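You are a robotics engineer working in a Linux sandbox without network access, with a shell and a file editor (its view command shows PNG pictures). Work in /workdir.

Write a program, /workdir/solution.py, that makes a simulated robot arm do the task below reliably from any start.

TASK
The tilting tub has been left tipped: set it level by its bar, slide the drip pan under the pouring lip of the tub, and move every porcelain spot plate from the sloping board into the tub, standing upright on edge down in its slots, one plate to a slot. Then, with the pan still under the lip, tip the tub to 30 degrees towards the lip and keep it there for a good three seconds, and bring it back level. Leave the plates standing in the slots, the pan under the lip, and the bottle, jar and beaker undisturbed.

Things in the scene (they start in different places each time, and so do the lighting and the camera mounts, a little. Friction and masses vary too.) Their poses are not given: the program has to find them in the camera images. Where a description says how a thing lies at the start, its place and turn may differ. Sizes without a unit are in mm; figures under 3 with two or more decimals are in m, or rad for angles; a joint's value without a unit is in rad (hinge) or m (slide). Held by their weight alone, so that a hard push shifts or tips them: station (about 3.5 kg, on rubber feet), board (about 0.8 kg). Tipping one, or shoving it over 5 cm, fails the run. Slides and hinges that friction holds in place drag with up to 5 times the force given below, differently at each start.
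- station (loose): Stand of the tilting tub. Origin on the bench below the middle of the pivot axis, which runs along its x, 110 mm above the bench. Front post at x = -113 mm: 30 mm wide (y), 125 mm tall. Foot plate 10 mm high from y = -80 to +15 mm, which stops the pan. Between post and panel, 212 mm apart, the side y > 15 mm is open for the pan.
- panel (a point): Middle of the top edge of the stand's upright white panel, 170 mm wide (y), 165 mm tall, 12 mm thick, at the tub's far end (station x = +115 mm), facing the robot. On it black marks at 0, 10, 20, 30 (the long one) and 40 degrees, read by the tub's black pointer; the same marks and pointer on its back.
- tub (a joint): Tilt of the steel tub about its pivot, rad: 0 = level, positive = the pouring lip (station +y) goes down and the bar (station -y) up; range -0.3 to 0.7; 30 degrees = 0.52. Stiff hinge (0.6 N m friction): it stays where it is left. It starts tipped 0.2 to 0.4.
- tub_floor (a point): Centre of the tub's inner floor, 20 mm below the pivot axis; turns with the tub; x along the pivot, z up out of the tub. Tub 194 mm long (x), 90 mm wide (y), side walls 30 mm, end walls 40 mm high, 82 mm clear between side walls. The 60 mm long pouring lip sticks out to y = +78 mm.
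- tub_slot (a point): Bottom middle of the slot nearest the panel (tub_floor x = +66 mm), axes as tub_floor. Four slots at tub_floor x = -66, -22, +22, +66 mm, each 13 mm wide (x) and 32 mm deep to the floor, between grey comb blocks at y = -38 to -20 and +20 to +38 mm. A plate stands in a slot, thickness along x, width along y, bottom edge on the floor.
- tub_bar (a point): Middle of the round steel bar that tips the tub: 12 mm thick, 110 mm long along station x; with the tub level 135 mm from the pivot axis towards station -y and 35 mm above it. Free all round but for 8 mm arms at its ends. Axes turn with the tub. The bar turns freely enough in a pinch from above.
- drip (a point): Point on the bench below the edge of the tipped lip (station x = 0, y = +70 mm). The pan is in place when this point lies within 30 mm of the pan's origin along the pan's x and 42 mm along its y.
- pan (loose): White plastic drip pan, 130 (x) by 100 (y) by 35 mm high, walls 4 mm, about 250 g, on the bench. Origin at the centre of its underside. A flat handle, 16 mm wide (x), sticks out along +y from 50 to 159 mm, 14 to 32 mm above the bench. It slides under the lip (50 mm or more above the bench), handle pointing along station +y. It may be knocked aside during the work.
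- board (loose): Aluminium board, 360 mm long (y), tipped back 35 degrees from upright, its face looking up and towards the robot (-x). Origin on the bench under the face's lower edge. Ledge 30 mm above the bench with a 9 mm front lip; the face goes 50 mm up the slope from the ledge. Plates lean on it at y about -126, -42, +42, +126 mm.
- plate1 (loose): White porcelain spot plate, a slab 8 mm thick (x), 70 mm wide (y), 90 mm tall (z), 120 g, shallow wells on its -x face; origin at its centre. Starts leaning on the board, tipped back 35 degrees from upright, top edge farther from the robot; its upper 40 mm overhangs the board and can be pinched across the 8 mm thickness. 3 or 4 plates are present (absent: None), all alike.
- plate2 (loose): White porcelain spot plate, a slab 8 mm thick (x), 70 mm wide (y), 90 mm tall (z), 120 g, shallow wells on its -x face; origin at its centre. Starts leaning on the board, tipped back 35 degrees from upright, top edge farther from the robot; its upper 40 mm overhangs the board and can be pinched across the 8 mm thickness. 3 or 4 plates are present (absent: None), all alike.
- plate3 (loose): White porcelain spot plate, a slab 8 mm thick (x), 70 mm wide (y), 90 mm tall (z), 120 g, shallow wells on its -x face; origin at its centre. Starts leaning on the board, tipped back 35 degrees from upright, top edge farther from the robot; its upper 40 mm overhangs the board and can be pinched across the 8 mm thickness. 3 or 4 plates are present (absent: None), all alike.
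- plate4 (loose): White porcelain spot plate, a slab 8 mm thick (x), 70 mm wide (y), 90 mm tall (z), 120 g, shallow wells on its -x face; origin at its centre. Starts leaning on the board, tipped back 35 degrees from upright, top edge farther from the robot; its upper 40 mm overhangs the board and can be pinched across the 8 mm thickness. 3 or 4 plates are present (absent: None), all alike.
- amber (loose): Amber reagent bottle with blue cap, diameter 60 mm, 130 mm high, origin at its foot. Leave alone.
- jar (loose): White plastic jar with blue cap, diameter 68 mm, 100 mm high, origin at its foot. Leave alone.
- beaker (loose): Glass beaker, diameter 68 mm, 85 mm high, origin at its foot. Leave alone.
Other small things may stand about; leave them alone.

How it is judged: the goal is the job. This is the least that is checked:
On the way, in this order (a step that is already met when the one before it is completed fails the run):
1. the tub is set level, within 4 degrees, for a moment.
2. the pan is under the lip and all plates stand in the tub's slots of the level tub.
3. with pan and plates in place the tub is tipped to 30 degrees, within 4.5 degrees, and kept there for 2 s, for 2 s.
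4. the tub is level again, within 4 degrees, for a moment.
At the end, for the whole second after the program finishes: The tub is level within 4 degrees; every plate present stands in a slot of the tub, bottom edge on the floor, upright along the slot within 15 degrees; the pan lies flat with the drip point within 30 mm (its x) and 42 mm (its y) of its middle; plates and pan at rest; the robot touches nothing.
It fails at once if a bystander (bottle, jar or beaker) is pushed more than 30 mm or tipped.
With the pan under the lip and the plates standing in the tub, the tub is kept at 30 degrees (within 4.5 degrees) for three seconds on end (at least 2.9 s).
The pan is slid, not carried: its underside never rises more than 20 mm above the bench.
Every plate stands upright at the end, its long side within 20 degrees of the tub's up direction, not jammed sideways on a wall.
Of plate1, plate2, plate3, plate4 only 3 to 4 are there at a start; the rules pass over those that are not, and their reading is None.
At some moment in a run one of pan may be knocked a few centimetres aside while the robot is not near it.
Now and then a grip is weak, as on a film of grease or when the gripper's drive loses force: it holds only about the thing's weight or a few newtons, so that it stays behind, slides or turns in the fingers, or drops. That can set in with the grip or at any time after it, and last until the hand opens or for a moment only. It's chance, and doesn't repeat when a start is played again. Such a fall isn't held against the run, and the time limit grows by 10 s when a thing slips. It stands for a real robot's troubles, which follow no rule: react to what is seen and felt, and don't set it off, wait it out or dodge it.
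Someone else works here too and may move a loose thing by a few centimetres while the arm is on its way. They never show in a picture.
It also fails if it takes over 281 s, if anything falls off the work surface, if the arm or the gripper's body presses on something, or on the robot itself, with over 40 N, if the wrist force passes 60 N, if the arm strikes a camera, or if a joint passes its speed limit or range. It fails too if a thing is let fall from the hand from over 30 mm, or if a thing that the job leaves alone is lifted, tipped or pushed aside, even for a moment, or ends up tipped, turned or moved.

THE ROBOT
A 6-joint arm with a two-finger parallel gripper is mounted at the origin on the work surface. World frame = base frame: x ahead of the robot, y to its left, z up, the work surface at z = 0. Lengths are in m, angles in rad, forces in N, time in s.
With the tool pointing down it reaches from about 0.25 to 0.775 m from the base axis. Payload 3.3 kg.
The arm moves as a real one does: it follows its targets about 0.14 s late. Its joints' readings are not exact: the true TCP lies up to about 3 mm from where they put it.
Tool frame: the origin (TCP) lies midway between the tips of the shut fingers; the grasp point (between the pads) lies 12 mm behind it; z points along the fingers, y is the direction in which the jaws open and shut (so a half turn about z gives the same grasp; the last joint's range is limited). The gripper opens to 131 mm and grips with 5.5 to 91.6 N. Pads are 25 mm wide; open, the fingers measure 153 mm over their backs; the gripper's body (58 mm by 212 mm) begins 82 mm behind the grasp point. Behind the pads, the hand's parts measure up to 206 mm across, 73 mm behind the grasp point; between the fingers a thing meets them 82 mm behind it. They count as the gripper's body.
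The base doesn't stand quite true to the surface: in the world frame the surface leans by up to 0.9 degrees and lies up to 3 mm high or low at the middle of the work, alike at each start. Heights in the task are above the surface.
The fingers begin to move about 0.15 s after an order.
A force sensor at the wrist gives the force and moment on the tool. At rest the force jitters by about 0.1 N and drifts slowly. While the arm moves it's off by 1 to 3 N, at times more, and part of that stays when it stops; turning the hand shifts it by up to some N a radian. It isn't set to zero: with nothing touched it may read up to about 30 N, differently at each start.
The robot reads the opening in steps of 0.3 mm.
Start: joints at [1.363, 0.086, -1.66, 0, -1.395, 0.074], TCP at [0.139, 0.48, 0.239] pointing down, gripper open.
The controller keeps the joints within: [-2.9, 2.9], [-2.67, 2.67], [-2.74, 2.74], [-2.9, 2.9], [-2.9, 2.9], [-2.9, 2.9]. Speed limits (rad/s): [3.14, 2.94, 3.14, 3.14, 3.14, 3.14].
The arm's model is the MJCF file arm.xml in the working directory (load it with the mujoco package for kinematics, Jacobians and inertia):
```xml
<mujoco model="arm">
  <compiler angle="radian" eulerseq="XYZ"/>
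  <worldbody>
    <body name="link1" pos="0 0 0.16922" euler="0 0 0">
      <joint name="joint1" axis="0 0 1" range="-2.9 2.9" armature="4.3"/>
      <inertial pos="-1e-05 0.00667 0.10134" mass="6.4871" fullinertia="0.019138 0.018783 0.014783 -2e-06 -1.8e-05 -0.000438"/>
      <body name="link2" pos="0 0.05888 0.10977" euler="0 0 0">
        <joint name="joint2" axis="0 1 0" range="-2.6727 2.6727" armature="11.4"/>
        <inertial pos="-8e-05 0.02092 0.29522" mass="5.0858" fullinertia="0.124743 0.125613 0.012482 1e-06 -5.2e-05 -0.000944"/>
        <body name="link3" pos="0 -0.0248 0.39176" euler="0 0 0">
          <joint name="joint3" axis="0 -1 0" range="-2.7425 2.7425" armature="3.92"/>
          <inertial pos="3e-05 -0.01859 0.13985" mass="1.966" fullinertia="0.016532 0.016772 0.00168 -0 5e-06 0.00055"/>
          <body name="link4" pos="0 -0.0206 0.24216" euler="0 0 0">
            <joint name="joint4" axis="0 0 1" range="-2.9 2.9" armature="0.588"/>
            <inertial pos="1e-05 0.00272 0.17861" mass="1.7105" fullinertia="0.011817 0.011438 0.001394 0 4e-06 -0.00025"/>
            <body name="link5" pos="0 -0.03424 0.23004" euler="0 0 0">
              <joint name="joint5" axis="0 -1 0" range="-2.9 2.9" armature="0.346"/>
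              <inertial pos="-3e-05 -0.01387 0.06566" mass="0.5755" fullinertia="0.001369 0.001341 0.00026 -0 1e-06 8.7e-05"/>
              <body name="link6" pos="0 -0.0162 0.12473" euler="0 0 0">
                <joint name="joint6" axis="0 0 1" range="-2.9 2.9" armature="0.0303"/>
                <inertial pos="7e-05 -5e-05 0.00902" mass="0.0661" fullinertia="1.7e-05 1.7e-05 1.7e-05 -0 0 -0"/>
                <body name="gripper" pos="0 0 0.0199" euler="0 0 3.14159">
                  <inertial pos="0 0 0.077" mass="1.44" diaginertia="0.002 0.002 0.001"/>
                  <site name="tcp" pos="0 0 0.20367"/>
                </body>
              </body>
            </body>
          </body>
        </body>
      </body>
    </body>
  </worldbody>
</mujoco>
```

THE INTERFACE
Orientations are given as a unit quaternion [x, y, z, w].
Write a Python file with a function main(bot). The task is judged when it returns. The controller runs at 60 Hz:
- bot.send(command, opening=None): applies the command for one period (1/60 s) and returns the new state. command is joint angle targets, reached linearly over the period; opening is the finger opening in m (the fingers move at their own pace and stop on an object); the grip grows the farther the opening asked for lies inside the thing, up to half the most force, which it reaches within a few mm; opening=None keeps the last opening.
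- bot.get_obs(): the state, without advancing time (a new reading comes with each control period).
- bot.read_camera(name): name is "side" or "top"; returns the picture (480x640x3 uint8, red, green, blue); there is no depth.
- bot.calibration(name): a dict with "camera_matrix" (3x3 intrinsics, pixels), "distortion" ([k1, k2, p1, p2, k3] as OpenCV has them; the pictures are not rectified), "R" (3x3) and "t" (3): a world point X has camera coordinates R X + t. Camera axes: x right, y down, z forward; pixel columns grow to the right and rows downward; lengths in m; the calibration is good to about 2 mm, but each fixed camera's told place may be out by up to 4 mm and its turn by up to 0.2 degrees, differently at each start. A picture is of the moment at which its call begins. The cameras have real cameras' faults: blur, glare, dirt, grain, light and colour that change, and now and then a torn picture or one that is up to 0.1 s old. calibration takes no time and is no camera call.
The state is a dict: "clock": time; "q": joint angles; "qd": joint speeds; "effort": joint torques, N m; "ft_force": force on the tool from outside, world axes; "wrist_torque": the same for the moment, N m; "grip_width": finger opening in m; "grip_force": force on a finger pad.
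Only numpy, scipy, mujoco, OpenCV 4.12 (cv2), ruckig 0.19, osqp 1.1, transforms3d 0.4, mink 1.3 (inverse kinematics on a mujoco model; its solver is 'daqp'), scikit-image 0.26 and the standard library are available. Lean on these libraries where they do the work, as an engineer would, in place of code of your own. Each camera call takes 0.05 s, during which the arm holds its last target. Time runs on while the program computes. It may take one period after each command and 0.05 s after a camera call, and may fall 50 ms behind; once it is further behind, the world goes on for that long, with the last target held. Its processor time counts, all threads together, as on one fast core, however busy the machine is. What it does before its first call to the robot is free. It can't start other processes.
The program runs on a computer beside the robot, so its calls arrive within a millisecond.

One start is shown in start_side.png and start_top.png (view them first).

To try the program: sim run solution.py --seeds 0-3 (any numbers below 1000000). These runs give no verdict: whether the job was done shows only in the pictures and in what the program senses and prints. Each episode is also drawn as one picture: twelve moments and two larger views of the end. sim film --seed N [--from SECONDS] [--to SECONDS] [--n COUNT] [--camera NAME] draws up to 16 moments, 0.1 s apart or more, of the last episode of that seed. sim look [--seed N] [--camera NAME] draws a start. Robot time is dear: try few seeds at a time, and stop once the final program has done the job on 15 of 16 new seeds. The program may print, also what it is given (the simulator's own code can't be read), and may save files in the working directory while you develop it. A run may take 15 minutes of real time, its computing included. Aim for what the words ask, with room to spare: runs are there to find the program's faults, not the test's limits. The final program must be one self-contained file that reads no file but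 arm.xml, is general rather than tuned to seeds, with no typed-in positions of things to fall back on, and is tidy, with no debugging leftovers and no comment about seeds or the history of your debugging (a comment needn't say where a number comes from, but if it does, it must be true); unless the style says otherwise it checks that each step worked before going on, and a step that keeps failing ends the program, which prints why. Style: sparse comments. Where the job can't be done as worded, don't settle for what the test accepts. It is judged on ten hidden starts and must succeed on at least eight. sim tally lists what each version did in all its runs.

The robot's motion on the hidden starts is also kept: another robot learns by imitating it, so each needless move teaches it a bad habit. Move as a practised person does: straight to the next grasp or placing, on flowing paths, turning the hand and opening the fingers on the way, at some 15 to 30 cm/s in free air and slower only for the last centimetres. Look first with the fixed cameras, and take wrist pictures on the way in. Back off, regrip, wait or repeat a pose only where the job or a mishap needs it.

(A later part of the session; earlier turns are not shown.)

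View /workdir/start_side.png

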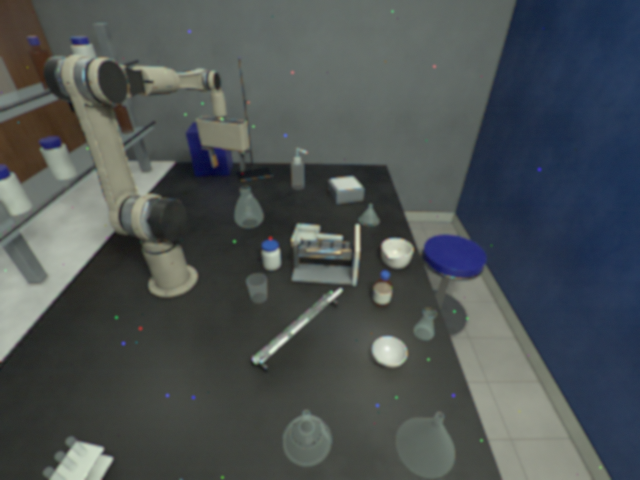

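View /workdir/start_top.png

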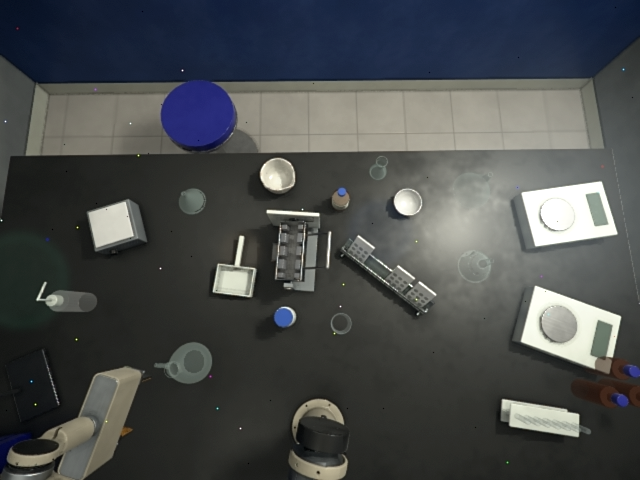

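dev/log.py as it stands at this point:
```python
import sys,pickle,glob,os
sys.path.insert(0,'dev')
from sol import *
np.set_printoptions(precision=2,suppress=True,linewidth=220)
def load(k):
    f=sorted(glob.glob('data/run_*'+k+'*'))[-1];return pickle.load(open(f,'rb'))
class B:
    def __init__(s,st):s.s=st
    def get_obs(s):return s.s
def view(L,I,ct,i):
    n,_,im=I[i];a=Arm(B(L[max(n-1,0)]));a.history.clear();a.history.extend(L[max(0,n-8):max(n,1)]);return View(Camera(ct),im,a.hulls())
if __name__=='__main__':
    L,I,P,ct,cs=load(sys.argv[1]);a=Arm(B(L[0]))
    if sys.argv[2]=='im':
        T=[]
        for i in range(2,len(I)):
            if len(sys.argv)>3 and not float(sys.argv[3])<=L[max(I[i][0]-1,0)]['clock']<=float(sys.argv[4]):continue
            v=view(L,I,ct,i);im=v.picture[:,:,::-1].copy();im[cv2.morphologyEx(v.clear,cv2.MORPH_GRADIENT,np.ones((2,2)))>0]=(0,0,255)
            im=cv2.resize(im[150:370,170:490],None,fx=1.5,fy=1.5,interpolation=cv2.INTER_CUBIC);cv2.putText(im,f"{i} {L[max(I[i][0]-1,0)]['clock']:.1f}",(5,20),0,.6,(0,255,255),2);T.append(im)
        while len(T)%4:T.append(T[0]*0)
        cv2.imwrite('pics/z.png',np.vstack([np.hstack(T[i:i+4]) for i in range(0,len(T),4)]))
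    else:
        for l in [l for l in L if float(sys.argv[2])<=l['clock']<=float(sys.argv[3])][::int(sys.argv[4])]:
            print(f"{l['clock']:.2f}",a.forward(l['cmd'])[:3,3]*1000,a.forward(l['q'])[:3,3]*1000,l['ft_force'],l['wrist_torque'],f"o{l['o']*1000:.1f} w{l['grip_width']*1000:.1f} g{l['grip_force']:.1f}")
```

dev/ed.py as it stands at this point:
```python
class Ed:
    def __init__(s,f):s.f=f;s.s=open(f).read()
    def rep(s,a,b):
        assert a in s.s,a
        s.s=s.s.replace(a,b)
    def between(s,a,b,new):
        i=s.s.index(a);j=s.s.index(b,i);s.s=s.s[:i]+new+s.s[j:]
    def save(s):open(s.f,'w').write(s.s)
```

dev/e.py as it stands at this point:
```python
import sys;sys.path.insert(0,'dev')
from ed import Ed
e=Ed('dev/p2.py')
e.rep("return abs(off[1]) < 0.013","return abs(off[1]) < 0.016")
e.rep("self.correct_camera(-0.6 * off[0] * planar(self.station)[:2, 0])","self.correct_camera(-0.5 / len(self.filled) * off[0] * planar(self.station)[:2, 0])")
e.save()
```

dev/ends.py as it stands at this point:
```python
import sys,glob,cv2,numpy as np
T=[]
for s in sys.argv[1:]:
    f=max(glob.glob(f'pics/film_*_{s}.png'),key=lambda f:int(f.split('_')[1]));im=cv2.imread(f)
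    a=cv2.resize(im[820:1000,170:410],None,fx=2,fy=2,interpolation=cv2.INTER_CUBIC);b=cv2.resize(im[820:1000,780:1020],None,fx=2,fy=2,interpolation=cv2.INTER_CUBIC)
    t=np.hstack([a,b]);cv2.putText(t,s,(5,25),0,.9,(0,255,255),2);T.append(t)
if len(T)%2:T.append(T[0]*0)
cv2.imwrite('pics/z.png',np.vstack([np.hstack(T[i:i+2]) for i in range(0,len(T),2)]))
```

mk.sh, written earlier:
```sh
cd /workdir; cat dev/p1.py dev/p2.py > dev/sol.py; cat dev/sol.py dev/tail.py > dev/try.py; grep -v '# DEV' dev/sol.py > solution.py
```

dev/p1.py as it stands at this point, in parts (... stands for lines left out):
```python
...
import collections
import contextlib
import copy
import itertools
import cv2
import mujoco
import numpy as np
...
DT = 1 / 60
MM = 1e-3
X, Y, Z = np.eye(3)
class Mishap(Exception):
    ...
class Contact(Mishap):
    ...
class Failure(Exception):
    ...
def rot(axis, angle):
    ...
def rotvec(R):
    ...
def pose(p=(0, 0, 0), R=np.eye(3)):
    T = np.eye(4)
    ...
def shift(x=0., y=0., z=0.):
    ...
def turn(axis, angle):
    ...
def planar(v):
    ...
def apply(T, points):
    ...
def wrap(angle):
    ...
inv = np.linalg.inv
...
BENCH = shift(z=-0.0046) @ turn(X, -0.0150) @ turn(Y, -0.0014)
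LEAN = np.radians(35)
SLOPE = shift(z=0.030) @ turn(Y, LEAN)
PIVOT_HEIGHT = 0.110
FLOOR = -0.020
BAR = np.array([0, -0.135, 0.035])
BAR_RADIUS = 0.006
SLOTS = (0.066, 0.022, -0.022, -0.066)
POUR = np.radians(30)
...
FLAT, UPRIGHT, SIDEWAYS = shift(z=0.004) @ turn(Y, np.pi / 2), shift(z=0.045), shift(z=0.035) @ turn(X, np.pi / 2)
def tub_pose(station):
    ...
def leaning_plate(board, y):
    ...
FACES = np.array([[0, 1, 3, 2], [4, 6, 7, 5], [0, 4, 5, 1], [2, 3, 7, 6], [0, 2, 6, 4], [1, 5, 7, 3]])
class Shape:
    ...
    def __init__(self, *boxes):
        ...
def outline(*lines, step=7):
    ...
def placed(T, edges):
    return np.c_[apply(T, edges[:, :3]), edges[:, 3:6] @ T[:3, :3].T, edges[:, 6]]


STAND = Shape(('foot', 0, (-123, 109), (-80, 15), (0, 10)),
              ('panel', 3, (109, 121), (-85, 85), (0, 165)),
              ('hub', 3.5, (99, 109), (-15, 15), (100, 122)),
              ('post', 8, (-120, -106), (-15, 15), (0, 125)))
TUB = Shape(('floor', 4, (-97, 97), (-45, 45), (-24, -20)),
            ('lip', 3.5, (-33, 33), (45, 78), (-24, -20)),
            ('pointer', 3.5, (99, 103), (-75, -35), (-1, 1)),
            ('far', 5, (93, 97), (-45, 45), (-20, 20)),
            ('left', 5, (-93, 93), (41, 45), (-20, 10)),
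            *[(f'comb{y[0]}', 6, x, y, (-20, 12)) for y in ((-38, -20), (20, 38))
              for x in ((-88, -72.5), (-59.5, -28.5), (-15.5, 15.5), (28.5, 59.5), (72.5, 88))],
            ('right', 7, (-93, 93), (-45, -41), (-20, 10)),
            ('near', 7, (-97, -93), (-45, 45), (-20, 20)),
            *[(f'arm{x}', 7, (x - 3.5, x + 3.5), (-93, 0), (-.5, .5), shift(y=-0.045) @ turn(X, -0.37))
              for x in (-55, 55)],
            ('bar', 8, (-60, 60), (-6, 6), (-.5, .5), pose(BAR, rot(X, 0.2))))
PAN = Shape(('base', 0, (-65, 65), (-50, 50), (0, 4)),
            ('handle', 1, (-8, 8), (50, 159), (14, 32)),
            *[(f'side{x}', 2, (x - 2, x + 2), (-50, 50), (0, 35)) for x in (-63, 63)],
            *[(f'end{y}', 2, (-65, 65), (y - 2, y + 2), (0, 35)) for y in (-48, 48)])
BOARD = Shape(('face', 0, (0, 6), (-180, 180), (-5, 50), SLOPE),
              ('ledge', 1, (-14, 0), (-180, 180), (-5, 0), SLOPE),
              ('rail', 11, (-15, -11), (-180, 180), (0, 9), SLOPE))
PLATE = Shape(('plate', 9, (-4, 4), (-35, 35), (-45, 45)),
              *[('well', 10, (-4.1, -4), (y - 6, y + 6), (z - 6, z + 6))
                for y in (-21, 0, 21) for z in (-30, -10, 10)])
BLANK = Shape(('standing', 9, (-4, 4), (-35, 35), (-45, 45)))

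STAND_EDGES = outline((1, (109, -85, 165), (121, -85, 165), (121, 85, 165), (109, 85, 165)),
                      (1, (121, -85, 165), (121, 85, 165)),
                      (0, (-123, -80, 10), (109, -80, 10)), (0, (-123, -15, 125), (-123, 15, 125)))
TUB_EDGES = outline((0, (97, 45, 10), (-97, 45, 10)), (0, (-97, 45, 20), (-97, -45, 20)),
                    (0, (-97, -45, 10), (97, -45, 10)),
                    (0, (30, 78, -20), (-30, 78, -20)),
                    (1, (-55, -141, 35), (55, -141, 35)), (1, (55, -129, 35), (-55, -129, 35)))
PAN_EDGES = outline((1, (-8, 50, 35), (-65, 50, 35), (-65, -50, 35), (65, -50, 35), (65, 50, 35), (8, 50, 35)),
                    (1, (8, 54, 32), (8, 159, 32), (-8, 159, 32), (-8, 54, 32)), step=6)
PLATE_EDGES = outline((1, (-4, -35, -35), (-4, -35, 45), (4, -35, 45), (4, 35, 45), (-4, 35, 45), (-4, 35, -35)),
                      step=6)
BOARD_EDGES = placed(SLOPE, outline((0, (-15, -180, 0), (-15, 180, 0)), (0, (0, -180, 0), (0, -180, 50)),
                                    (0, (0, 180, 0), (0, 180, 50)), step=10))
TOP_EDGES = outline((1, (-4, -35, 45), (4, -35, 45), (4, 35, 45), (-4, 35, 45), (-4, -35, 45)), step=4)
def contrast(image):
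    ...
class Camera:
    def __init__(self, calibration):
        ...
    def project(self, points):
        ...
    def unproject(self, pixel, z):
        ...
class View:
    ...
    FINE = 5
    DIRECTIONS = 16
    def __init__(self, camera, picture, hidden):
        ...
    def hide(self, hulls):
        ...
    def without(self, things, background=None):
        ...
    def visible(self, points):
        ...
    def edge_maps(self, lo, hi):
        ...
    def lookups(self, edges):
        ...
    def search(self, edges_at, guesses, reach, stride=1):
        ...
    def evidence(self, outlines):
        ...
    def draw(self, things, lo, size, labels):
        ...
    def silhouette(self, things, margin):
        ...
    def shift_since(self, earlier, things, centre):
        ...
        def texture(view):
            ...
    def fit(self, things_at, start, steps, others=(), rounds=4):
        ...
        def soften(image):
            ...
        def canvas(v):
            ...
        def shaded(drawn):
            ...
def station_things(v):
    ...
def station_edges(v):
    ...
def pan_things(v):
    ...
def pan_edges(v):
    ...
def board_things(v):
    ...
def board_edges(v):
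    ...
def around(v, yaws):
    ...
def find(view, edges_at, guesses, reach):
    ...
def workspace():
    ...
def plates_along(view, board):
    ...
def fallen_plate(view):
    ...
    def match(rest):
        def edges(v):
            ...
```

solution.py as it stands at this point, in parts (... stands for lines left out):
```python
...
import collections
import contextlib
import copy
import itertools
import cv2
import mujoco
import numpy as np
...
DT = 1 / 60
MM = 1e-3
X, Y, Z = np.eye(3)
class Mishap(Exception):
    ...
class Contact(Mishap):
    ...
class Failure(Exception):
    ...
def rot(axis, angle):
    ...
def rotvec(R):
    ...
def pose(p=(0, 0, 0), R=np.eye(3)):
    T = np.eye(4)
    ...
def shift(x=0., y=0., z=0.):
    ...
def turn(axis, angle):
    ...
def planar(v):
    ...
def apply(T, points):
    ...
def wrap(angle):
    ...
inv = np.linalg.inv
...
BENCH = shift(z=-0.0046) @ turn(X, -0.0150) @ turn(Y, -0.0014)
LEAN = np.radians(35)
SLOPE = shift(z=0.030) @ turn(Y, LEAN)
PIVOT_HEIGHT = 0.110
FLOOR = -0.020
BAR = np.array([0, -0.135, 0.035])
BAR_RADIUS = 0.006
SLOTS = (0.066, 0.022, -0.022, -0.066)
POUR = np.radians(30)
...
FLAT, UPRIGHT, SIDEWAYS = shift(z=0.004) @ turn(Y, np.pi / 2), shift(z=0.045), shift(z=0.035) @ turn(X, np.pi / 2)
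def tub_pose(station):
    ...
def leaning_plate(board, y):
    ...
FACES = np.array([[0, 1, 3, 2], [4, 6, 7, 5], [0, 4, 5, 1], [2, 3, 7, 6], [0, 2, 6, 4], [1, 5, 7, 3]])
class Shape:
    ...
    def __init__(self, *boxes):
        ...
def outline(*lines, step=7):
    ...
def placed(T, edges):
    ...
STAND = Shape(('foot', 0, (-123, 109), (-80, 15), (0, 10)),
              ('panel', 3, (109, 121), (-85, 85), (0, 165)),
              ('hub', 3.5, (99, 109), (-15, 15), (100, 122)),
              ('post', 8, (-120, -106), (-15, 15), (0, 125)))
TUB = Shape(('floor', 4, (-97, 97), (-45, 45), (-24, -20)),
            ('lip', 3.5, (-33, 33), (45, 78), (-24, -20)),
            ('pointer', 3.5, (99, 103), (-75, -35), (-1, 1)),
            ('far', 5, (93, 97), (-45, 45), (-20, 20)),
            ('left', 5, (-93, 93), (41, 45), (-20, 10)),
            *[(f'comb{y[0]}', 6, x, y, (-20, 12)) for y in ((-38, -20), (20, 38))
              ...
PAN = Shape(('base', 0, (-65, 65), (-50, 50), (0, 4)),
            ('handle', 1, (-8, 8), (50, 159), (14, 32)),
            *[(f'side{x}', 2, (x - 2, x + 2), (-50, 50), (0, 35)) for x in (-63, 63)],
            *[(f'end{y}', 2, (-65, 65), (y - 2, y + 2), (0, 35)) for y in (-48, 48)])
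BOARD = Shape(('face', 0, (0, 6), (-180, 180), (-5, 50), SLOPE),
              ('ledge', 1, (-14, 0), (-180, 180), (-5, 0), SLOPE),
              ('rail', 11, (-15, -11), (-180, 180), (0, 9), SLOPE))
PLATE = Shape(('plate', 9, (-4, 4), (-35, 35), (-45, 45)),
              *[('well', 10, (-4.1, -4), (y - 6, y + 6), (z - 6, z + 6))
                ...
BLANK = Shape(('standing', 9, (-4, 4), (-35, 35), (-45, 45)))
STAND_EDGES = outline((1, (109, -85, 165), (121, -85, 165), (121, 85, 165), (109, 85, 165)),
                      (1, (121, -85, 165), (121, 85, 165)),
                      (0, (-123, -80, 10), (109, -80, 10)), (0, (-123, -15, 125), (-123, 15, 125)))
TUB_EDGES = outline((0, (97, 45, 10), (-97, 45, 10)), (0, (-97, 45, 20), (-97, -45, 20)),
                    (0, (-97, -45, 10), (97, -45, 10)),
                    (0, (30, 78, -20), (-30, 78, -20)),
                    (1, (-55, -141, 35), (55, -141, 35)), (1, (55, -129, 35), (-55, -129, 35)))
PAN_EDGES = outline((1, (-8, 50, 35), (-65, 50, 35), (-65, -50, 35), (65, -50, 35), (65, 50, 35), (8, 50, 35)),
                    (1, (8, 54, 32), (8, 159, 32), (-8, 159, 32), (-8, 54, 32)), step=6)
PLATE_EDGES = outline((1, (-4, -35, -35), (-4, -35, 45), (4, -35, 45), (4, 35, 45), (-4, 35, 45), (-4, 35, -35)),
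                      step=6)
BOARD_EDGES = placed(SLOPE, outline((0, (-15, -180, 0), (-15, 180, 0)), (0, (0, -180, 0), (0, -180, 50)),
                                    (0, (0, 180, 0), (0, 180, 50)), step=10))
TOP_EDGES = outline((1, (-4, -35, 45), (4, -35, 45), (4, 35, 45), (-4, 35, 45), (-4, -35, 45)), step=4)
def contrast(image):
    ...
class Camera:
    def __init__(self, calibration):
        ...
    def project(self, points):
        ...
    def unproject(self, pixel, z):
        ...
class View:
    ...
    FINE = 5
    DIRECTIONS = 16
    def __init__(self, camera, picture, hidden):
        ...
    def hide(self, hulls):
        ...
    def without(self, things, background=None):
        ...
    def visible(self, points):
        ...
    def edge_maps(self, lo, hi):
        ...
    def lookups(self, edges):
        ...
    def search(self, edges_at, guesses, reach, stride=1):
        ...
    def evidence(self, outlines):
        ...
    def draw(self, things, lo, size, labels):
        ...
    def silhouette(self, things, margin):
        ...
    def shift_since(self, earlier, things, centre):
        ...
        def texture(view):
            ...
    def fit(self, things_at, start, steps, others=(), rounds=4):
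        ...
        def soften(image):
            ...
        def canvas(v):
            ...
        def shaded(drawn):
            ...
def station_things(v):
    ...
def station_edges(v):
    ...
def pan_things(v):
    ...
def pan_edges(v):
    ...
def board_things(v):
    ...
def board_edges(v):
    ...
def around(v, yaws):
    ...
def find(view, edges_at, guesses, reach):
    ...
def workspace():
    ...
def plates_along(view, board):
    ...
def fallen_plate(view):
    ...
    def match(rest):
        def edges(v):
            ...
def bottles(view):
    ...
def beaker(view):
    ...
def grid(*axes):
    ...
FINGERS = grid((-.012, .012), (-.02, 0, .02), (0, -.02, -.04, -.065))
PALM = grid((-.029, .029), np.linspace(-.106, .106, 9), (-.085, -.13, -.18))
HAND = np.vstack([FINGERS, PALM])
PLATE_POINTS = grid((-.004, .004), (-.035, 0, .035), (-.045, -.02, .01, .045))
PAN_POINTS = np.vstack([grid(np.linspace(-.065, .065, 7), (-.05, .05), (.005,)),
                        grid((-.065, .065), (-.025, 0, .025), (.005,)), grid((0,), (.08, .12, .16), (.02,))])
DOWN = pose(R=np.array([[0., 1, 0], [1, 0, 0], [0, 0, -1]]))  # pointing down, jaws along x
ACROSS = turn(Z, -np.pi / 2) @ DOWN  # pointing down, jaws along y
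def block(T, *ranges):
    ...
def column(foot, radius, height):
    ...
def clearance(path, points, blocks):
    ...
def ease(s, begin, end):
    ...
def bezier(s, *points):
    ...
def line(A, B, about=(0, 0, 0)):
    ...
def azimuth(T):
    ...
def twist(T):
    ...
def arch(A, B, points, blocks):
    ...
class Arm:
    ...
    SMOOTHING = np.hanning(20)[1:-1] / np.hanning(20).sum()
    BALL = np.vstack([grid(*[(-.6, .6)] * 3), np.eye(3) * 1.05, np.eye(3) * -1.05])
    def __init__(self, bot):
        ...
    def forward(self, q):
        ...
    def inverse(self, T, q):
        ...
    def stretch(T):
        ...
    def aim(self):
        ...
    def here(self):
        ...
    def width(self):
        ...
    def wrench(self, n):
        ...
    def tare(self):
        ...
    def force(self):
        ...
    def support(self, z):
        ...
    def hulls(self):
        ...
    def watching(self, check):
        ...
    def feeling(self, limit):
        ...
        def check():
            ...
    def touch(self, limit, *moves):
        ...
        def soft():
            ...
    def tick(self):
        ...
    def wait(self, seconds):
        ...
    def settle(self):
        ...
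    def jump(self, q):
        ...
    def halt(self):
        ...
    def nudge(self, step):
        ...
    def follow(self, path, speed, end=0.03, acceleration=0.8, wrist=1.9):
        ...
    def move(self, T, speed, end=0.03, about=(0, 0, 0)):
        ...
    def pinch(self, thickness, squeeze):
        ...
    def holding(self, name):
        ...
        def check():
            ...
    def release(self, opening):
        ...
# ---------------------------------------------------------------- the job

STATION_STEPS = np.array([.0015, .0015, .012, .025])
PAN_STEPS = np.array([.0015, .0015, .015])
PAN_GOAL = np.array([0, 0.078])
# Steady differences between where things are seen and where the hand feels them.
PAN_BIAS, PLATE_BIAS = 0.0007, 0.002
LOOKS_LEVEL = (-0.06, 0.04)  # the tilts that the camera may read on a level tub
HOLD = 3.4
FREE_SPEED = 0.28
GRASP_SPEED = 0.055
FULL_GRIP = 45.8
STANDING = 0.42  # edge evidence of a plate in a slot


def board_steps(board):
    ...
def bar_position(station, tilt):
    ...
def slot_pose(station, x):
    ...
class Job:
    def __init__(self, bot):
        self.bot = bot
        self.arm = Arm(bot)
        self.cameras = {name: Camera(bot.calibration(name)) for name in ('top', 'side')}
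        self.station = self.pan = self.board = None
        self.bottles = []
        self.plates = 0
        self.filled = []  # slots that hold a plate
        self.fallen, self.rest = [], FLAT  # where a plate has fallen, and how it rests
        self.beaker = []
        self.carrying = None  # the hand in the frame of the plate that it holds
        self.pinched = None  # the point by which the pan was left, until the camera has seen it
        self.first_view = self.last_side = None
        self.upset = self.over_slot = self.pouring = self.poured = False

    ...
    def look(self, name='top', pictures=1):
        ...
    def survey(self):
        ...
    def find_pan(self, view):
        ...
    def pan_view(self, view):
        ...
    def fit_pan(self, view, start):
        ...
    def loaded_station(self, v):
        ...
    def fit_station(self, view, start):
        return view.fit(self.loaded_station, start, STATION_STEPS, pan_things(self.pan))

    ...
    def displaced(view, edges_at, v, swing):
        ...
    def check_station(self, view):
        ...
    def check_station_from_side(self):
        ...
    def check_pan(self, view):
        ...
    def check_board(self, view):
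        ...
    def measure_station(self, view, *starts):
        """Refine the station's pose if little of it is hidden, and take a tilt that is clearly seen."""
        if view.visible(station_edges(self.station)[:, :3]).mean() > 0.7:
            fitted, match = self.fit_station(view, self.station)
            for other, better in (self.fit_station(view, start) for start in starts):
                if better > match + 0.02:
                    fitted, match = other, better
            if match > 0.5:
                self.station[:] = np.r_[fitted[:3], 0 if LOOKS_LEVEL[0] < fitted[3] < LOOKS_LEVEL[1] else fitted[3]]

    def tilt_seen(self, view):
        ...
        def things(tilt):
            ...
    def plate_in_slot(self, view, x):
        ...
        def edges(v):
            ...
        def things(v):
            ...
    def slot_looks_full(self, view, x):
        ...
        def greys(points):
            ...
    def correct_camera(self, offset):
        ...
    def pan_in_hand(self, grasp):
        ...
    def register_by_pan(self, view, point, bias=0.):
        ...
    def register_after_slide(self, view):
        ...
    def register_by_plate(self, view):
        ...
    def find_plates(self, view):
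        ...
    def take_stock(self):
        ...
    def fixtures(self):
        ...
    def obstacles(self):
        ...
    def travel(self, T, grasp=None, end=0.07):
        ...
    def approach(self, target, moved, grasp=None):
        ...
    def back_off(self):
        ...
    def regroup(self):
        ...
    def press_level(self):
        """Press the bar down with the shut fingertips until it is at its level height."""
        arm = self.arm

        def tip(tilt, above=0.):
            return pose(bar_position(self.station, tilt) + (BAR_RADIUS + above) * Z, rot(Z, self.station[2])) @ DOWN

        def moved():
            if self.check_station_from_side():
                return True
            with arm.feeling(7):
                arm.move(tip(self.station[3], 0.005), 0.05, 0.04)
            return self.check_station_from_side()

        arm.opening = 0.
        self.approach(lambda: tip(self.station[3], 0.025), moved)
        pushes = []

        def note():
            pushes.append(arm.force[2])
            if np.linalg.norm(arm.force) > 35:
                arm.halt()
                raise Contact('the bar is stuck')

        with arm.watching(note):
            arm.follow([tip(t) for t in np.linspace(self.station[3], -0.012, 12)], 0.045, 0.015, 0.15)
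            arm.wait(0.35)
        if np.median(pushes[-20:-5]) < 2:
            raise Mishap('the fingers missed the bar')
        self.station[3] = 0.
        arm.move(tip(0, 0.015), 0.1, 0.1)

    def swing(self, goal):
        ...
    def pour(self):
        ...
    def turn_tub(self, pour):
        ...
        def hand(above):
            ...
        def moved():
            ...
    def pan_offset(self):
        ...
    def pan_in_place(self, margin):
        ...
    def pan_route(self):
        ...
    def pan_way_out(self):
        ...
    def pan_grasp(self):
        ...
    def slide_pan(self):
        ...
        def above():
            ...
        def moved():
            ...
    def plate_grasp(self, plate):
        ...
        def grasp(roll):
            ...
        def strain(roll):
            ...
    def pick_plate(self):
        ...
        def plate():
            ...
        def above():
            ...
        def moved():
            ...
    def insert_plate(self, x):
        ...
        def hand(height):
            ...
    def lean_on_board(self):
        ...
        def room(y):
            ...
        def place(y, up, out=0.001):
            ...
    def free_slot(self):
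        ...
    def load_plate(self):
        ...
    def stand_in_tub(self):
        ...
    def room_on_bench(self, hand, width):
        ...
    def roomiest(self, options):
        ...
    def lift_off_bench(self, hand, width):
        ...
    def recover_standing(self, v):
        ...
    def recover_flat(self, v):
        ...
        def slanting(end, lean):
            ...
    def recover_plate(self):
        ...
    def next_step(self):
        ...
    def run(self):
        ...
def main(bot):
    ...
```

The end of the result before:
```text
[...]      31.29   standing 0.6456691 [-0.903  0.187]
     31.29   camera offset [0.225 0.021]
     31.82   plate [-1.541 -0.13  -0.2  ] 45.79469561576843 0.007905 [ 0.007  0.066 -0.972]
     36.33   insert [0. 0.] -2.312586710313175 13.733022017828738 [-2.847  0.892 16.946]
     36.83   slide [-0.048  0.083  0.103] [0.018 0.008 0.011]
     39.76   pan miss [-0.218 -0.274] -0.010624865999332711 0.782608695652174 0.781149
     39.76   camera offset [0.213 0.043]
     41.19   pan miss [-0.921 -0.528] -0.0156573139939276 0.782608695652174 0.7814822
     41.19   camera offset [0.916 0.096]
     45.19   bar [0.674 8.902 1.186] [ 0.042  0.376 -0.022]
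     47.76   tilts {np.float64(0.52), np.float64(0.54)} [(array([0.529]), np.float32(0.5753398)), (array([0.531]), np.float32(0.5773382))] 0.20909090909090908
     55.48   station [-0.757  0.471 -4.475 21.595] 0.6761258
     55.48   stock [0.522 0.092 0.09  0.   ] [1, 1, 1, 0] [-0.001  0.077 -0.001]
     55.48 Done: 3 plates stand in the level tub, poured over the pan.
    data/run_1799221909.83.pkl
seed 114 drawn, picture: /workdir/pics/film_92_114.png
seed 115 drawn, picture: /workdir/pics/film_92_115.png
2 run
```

```bash
cd /workdir && export OMP_NUM_THREADS=1; cat > dev/x13.py <<'E'
import sys;sys.path.insert(0,'dev')
from log import *
import sol
np.set_printoptions(precision=3)
sol.print=lambda *a:0
for f in sorted(glob.glob('data/run_*'))[-34:][::-1]:
    L,I,P,ct,cs=pickle.load(open(f,'rb'))
    if not str(P[-1][1][0]).startswith('Done'):continue
    n=int(P[-1][1][0].split()[1]);J=Job.__new__(Job);J.filled=list(SLOTS[::-1][:n])
    for i in (-1,-2,-4) if '909.83' in f else (-1,):
        v=view(L,I,ct,i);st=P[0][1][0].copy();st[3]=0
        st=v.fit(J.loaded_station,v.search(station_edges,[st],.02)[0][1],STATION_STEPS)[0];st[3]=0;J.station=st
        pan=np.r_[apply(planar(st),(0,.078,0))[:2],st[2]];J.pan=J.fit_pan(v,J.pan_view(v).search(pan_edges,around(pan,(-.1,0,.1)),.06)[0][1])[0]
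        guesses = [np.r_[u[:3], t] for u in around(st, (-.06, 0, .06)) for t in np.arange(-.3, .7, .075)]
        g=v.search(station_edges, guesses, 0.06)[0][1]
        o=[]
        for s in [g]+[np.r_[st[:3],t] for t in (-.15,-.075,0,.075,.15)]:
            r,m=J.fit_station(v,s);o.append(f'{s[3]:.2f}>{r[3]:.3f} ({m:.2f})')
        print(f[-11:],*o,sep=' | ')
E
python dev/x13.py; ls pics/film_*_115.png
```

```text
1925.33.pkl | -0.15>-0.081 (0.69) | -0.15>-0.081 (0.69) | -0.07>-0.019 (0.78) | 0.00>0.006 (0.79) | 0.07>0.018 (0.80) | 0.15>0.063 (0.59)
1909.83.pkl | 0.00>0.046 (0.66) | -0.15>-0.131 (0.52) | -0.07>-0.030 (0.59) | 0.00>0.046 (0.66) | 0.07>0.072 (0.68) | 0.15>0.074 (0.67)
1909.83.pkl | 0.00>0.045 (0.67) | -0.15>-0.109 (0.51) | -0.07>-0.021 (0.60) | 0.00>0.045 (0.67) | 0.07>0.068 (0.68) | 0.15>0.073 (0.67)
1909.83.pkl | 0.00>0.046 (0.67) | -0.15>-0.131 (0.51) | -0.07>-0.029 (0.59) | 0.00>0.046 (0.67) | 0.07>0.067 (0.69) | 0.15>0.073 (0.68)
1647.93.pkl | 0.00>0.050 (0.26) | -0.15>-0.112 (0.55) | -0.07>-0.002 (0.64) | 0.00>0.023 (0.68) | 0.07>0.026 (0.69) | 0.15>0.040 (0.65)
1628.50.pkl | 0.00>0.010 (0.74) | -0.15>-0.052 (0.67) | -0.07>-0.000 (0.73) | 0.00>0.010 (0.74) | 0.07>0.018 (0.74) | 0.15>0.034 (0.68)
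1003.75.pkl | -0.07>-0.015 (0.72) | -0.15>-0.059 (0.65) | -0.07>-0.015 (0.72) | 0.00>0.023 (0.74) | 0.07>0.040 (0.74) | 0.15>0.054 (0.71)
0988.18.pkl | -0.07>-0.024 (0.74) | -0.15>-0.064 (0.68) | -0.07>-0.024 (0.74) | 0.00>0.018 (0.77) | 0.07>0.026 (0.78) | 0.15>0.045 (0.72)
0881.46.pkl | -0.07>-0.000 (0.74) | -0.15>-0.065 (0.66) | -0.07>-0.000 (0.74) | 0.00>0.009 (0.76) | 0.07>0.026 (0.77) | 0.15>0.046 (0.74)
0878.23.pkl | 0.00>0.016 (0.75) | -0.15>-0.089 (0.66) | -0.07>-0.025 (0.72) | 0.00>0.016 (0.75) | 0.07>0.054 (0.76) | 0.15>0.065 (0.74)
0872.63.pkl | -0.07>-0.017 (0.76) | -0.15>-0.083 (0.70) | -0.07>-0.017 (0.76) | 0.00>0.012 (0.79) | 0.07>0.034 (0.79) | 0.15>0.058 (0.71)
0864.30.pkl | 0.00>0.010 (0.74) | -0.15>-0.095 (0.61) | -0.07>-0.014 (0.71) | 0.00>0.010 (0.74) | 0.07>0.034 (0.74) | 0.15>0.038 (0.71)
0592.82.pkl | 0.00>0.016 (0.69) | -0.15>-0.097 (0.64) | -0.07>-0.023 (0.68) | 0.00>0.016 (0.69) | 0.07>0.026 (0.69) | 0.15>0.048 (0.68)
0576.61.pkl | -0.07>-0.054 (0.70) | -0.15>-0.049 (0.68) | -0.07>-0.054 (0.70) | 0.00>0.007 (0.75) | 0.07>0.038 (0.76) | 0.15>0.061 (0.72)
0474.88.pkl | -0.07>-0.025 (0.72) | -0.15>-0.053 (0.70) | -0.07>-0.025 (0.72) | 0.00>0.008 (0.74) | 0.07>0.029 (0.73) | 0.15>0.062 (0.65)
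0463.30.pkl | -0.07>-0.055 (0.74) | -0.15>-0.093 (0.71) | -0.07>-0.055 (0.74) | 0.00>-0.010 (0.75) | 0.07>0.014 (0.74) | 0.15>0.051 (0.66)
0462.47.pkl | 0.00>0.007 (0.80) | -0.15>-0.054 (0.73) | -0.07>-0.019 (0.79) | 0.00>0.007 (0.80) | 0.07>0.018 (0.81) | 0.15>0.030 (0.80)
0457.34.pkl | -0.07>-0.029 (0.76) | -0.15>-0.074 (0.71) | -0.07>-0.029 (0.76) | 0.00>0.000 (0.78) | 0.07>0.022 (0.77) | 0.15>0.091 (0.64)
0167.39.pkl | -0.07>-0.018 (0.70) | -0.15>-0.128 (0.63) | -0.07>-0.018 (0.70) | 0.00>-0.001 (0.71) | 0.07>0.006 (0.71) | 0.15>0.145 (0.58)
9752.23.pkl | 0.00>0.005 (0.75) | -0.15>-0.104 (0.66) | -0.07>-0.007 (0.73) | 0.00>0.005 (0.75) | 0.07>0.029 (0.75) | 0.15>0.047 (0.72)
pics/film_90_115.png
pics/film_92_115.png
```

```bash
cd /workdir && export OMP_NUM_THREADS=1; cat > dev/x13.py <<'E'
import sys;sys.path.insert(0,'dev')
from log import *
import sol
np.set_printoptions(precision=3)
sol.print=lambda *a:0
WIDE=Shape(('p',9,(-6,6),(-41,41),(-12,45)))
def go(f,L,I,P,ct,i,n):
        J=Job.__new__(Job);J.filled=list(SLOTS[::-1][:n])
        v=view(L,I,ct,i);st=P[0][1][0].copy();st[3]=0
        st=v.fit(J.loaded_station,v.search(station_edges,[st,st+(0,0,0,.1),st+(0,0,0,.2)],.05)[0][1],STATION_STEPS)[0];st[3]=0;J.station=st
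        pan=np.r_[apply(planar(st),(0,.078,0))[:2],st[2]];J.pan=J.fit_pan(v,J.pan_view(v).search(pan_edges,around(pan,(-.1,0,.1)),.06)[0][1])[0]
        b=P[0][1][2][:3];b=v.fit(board_things,v.search(board_edges,[b],.01)[0][1],board_steps(b))[0]
        w=v.without([(WIDE,slot_pose(st,x)) for x in J.filled])
        o=[]
        for vv,th,oth in ((v,J.loaded_station,[]),(v,J.loaded_station,board_things(b)),(w,station_things,[]),(w,station_things,board_things(b))):
            r=[vv.fit(th,np.r_[st[:3],t],STATION_STEPS,pan_things(J.pan)+oth,rounds=6) for t in (0,.1)]
            m0=vv.fit(lambda u:th(np.r_[u,0]),st[:3],STATION_STEPS[:3],pan_things(J.pan)+oth)[1]
            o.append(' '.join(f'{a[3]*1000:4.0f}({(m-m0)*100:3.0f})' for a,m in r))
        print(f[-11:],*o,f'{m0:.2f}',sep=' | ')
for f in sorted(glob.glob('data/run_*'))[-34:][::-1]:
    L,I,P,ct,cs=pickle.load(open(f,'rb'))
    if str(P[-1][1][0]).startswith('Done'):go(f,L,I,P,ct,-1,int(P[-1][1][0].split()[1]))
print()
for k,t in (('1312.62',18.02),('1647.93',8.93),('1003.75',33.93),('592.82',27.58)):
    L,I,P,ct,cs=load(k);i=[j for j in range(len(I)) if abs(L[max(I[j][0]-1,0)]['clock']-t)<.01][0];go(k+'.pkl',L,I,P,ct,i,int(k=='1003.75'))
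E
python dev/x13.py
```

```text
1925.33.pkl |    2(  0)   14(  0) |    2(  0)   14(  0) |    1(  0)    1(  0) |    1(  0)    1(  0) | 0.81
1909.83.pkl |   56(  3)   74(  4) |   49(  3)   72(  3) |    1( -0)   30(  0) |   -3( -0)   18( -1) | 0.69
1647.93.pkl |   52(  0)   55(  0) |   52(  0)   55(  0) |   82( -1)   80( -2) |   82( -1)   80( -2) | 0.25
1628.50.pkl |   10(  0)   18(  0) |   10(  0)   18(  0) |   10( -0)   12(  0) |   10( -0)   12(  0) | 0.84
1003.75.pkl |   27(  1)   39(  1) |   26(  1)   39(  1) |   21( -0)   18(  0) |   19( -0)   20( -0) | 0.74
0988.18.pkl |   18(  0)   26(  1) |   18(  0)   26(  1) |   18(  0)    9(  1) |   18(  0)    9(  1) | 0.80
0881.46.pkl |    9(  0)   22(  1) |    9(  0)   22(  1) |    7( -0)    4( -0) |    7( -0)    4( -0) | 0.83
0878.23.pkl |   16(  0)   52(  1) |   15(  0)   46(  1) |    3(  0)   20(  1) |   -3(  0)   11(  0) | 0.78
0872.63.pkl |   12(  0)   28(  0) |   12(  0)   28(  0) |    1(  0)  -12(  1) |    1(  0)  -14(  0) | 0.80
0864.30.pkl |   10( -0)   29( -0) |   10( -0)   29( -0) |   25(  0)   22( -0) |   25(  0)   22( -0) | 0.74
0592.82.pkl |   16(  0)   22(  1) |   16(  0)   22(  1) |   11( -0)   16(  0) |   11( -0)   16(  0) | 0.75
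0576.61.pkl |    7(  0)   36(  1) |    7(  0)   36(  1) |    0(  0)   -5( -0) |    0(  0)   -5( -0) | 0.78
0474.88.pkl |    8(  0)   33(  0) |    8(  0)   33(  0) |   -0( -0)   -4(  0) |   -0( -0)   -4(  0) | 0.78
0463.30.pkl |  -10(  0)   13( -1) |  -10(  0)   13( -1) |  -30(  0)  -31(  0) |  -30(  0)  -31(  0) | 0.80
0462.47.pkl |    7(  0)   17(  0) |    7(  0)   17(  0) |   -5( -0)    1(  0) |   -5( -0)    1(  0) | 0.84
0457.34.pkl |    0(  0)   20(  0) |    0(  0)   20(  0) |    0(  0)   -9( -0) |    0(  0)   -9( -0) | 0.81
0167.39.pkl |   -1(  0)    5( -0) |   -1(  0)    5( -0) |  -22( -0)  -16( -0) |  -22( -0)  -16( -0) | 0.79
9752.23.pkl |    5( -0)   35(  1) |    5( -0)   35(  1) |    1(  0)    4( -0) |    1(  0)    4( -0) | 0.75

1312.62.pkl |  108(  5)  134(  6) |  114(  5)  134(  6) |  108(  5)  134(  6) |  114(  5)  134(  6) | 0.66
1647.93.pkl |    4( -0)  168( 17) |    4( -0)  168( 17) |    4( -0)  168( 17) |    4( -0)  168( 17) | 0.45
1003.75.pkl |   42(  2)   48(  2) |   40(  2)   50(  2) |   47(  1)   55(  2) |   48(  2)   56(  2) | 0.63
592.82.pkl |   -0( -0)   -3( -0) |   -0( -0)   -3( -0) |   -0( -0)   -3( -0) |   -0( -0)   -3( -0) | 0.75
```

```bash
cd /workdir && export OMP_NUM_THREADS=1; cat > dev/e.py <<'E'
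import sys;sys.path.insert(0,'dev')
from ed import Ed
e=Ed('dev/p1.py')
e.rep('''BLANK = Shape(('standing', 9, (-4, 4), (-35, 35), (-45, 45)))
''','''BLANK = Shape(('standing', 9, (-4, 4), (-35, 35), (-45, 45)))
PLAY = Shape(('play', 9, (-6, 6), (-41, 41), (-12, 45)))  # all that a plate may cover above its slot
''')
e.save()
e=Ed('dev/p2.py')
e.rep('''        return view.fit(self.loaded_station, start, STATION_STEPS, pan_things(self.pan))
''','''        view = view.without([(PLAY, slot_pose(start, x)) for x in self.filled])
        return view.fit(station_things, start, STATION_STEPS, pan_things(self.pan))
''')
e.rep("LOOKS_LEVEL = (-0.06, 0.04)  # the tilts that the camera may read on a level tub\n","")
e.rep("        self.first_view = self.last_side = None\n","        self.first_view = self.last_side = None\n        self.looks_level = 0.045  # the most tilt that the camera may read on a level tub\n")
e.rep("0 if LOOKS_LEVEL[0] < fitted[3] < LOOKS_LEVEL[1] else fitted[3]]","0 if abs(fitted[3]) < self.looks_level else fitted[3]]")
e.rep('''        if np.median(pushes[-20:-5]) < 2:
''','''        if self.station[3] < 0.08:
            self.looks_level = 0.09  # a slight tilt may have been misread, and touch is the better judge
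        elif np.median(pushes[-20:-5]) < 2:
''')
e.save()
E
python dev/e.py; sh dev/mk.sh; cat > dev/x14.py <<'E'
import sys;sys.path.insert(0,'dev')
from log import *
import sol
np.set_printoptions(precision=3)
sol.print=lambda *a:0
for f in sorted(glob.glob('data/run_*'))[-26:][::-1]:
    L,I,P,ct,cs=pickle.load(open(f,'rb'));o=[]
    J=Job.__new__(Job);st=None
    for k,(t,a) in enumerate(P):
        if isinstance(a[0],str) and a[0]=='  standing':
            n=sum(1 for _,b in P[:k] if isinstance(b[0],str) and b[0]=='  insert' and b[2]<21);J.filled=list(SLOTS[::-1][:n])
            i=[j for j in range(len(I)) if abs(L[max(I[j][0]-1,0)]['clock']-t)<.01][0];v=view(L,I,ct,i)
            if st is None:
                s0=P[0][1][0].copy();s0[3]=0
                st=max((v.fit(station_things,v.search(station_edges,[s0],r)[0][1],STATION_STEPS) for r in (.01,.05)),key=lambda r:r[1])[0];st[3]=0;J.station=st
            pan=np.r_[apply(planar(st),(0,.078,0))[:2],st[2]];J.pan=J.fit_pan(v,J.pan_view(v).search(pan_edges,around(pan,(-.1,0,.1)),.06)[0][1])[0]
            old=v.fit(J.loaded_station,st,STATION_STEPS,pan_things(J.pan))[0];new,m=J.fit_station(v,st)
            o.append(f'{(new-old)[0]*1000:4.1f} {(new-old)[1]*1000:4.1f} {(new-old)[2]*1000:3.0f} t{new[3]*1000:4.0f} {m:.2f}')
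    if o:print(f[-11:],*o,sep=' | ')
E
python dev/x14.py
```

```text
1925.33.pkl | -0.1 -0.0  -1 t  23 0.80 | -0.2 -0.1  -0 t  30 0.80 | -0.3 -0.4   0 t  33 0.80
1909.83.pkl |  0.7  0.1  -1 t  19 0.62 |  1.1  0.2  -0 t  24 0.62
1647.93.pkl |  0.1 -0.1   1 t  21 0.65 |  0.3  0.0   1 t  27 0.66 |  0.3 -0.0   0 t  31 0.69
1628.50.pkl | -0.1 -0.0  -0 t  19 0.76 | -0.1 -0.1  -0 t  16 0.76 | -0.1 -0.1  -0 t  10 0.80
1003.75.pkl |  0.0  0.0  -0 t  49 0.67 |  0.0  0.1   0 t  24 0.70 | -0.0 -0.4   1 t  27 0.71 | -0.1 -0.4   0 t  27 0.72
0988.18.pkl | -0.1 -0.1   0 t  15 0.74
0965.72.pkl | -0.1 -0.1   1 t   9 0.77 | -0.1 -0.1   0 t  -9 0.70
0881.46.pkl |  0.1 -0.1  -0 t  -6 0.76 |  0.1 -0.1  -0 t  -9 0.78 |  0.1 -0.0  -0 t  -8 0.80
0878.23.pkl | -0.1  0.1   1 t  19 0.77 | -0.4 -0.2   1 t  23 0.77 | -0.4 -0.3   1 t  22 0.78
0872.63.pkl | -0.2 -0.0   0 t   5 0.75 | -0.4 -0.1  -0 t  14 0.76 | -0.5  0.0  -1 t  21 0.77
0864.30.pkl | -0.1 -0.2  -0 t  38 0.73 | -0.1 -0.1   0 t  35 0.74
0592.82.pkl | -0.0  0.0   0 t   0 0.74 | -0.1  0.1   0 t  -3 0.77 | -0.1  0.1  -0 t  -0 0.76
0576.61.pkl |  0.0 -0.1   0 t   6 0.76 |  0.0 -0.1   1 t   4 0.79
0569.22.pkl |  0.2  0.1  -1 t   9 0.61 |  0.2 -0.2  -0 t  10 0.62
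0531.72.pkl | -0.1  0.0   0 t  -5 0.71
0474.88.pkl |  0.1  0.1   0 t  -2 0.78 |  0.1  0.3  -0 t -17 0.77 |  0.1  0.3  -0 t -17 0.80
0463.30.pkl | -0.2 -0.2   1 t  -6 0.77 | -0.3 -0.0   1 t  -7 0.79
0462.47.pkl |  0.1  0.1  -1 t   4 0.82 |  0.0  0.1  -1 t   1 0.83
0457.34.pkl |  0.0  0.0  -0 t   9 0.79 | -0.0  0.0  -0 t  10 0.79
0354.10.pkl |  0.0  0.0   0 t   8 0.67 | -0.0  0.0  -0 t   8 0.68 |  0.0  0.0   0 t   9 0.60 |  0.0 -0.0   0 t   8 0.60
0326.82.pkl | -0.1  0.1   1 t  11 0.77 | -0.3  0.1   1 t  14 0.78 | -0.4 -0.0   3 t  17 0.80
0321.57.pkl | -0.1  0.0   1 t   3 0.77 | -0.1  0.2  -0 t  -2 0.78 |  0.0  0.3  -0 t  -3 0.80
0314.30.pkl |  0.1 -0.1   1 t  -7 0.76 |  0.1 -0.0   1 t  -8 0.78
0167.39.pkl | -0.1  0.0  -0 t  11 0.75 | -0.1  0.0  -0 t  11 0.75 | -0.1 -0.0   0 t  11 0.76 | -0.3 -0.0   0 t   9 0.77
```

```bash
cd /workdir && sed -i 's/self.looks_level = 0.045 /self.looks_level = 0.05 /' dev/p2.py && sh dev/mk.sh; md5sum solution.py; sim run solution.py --seeds 120-125 2>&1 | grep -v drawn | cut -c1-240; python dev/ends.py 120 121 122 123 124 125
```

View /workdir/pics/z.png

```text
249da63c8e7ebf2e3ea2ca2133a881e9  solution.py
seed 120: ran (74.14 s, 0.62 s of it while the program computed)
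  peaks (forces smoothed over 0.04 s; joint_speed as a share of its limit): {'wrist_N': 17.83, 'joint_speed': 0.61}
  printed:
    sliding the pan: the hand met something
    Done: 4 plates stand in the level tub, poured over the pan.
seed 121: ran (74.56 s, 0.57 s of it while the program computed)
  peaks (forces smoothed over 0.04 s; joint_speed as a share of its limit): {'wrist_N': 20.4, 'joint_speed': 0.6}; upsets: ['station was moved 15 mm at 4.6 s', 'pan knocked at 36.9 s']
  printed:
    levelling the tub: the fingers missed the bar
    Done: 4 plates stand in the level tub, poured over the pan.
seed 122: ran (68.19 s, 0.59 s of it while the program computed)
  peaks (forces smoothed over 0.04 s; joint_speed as a share of its limit): {'wrist_N': 18.21, 'joint_speed': 0.6}; upsets: ['station was moved 25 mm at 4.8 s', 'pan knocked at 47.2 s']
  printed:
    loading plate 1: the tub is not level
    Done: 3 plates stand in the level tub, poured over the pan.
seed 123: ran (61.21 s, 0.68 s of it while the program computed)
  peaks (forces smoothed over 0.04 s; joint_speed as a share of its limit): {'wrist_N': 17.54, 'joint_speed': 0.6}; upsets: ['station was moved 18 mm at 2.9 s', 'pan knocked at 47.4 s']
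  printed:
    Done: 3 plates stand in the level tub, poured over the pan.
seed 124: ran (68.88 s, 0.44 s of it while the program computed)
  peaks (forces smoothed over 0.04 s; joint_speed as a share of its limit): {'wrist_N': 19.86, 'joint_speed': 0.6}; upsets: ['pan knocked at 45.9 s']
  printed:
    Done: 4 plates stand in the level tub, poured over the pan.
seed 125: ran (62.97 s, 0.45 s of it while the program computed)
  peaks (forces smoothed over 0.04 s; joint_speed as a share of its limit): {'wrist_N': 19.08, 'joint_speed': 0.6}; upsets: ['station was moved 32 mm at 3.5 s']
  printed:
    Done: 4 plates stand in the level tub, poured over the pan.
6 run
```

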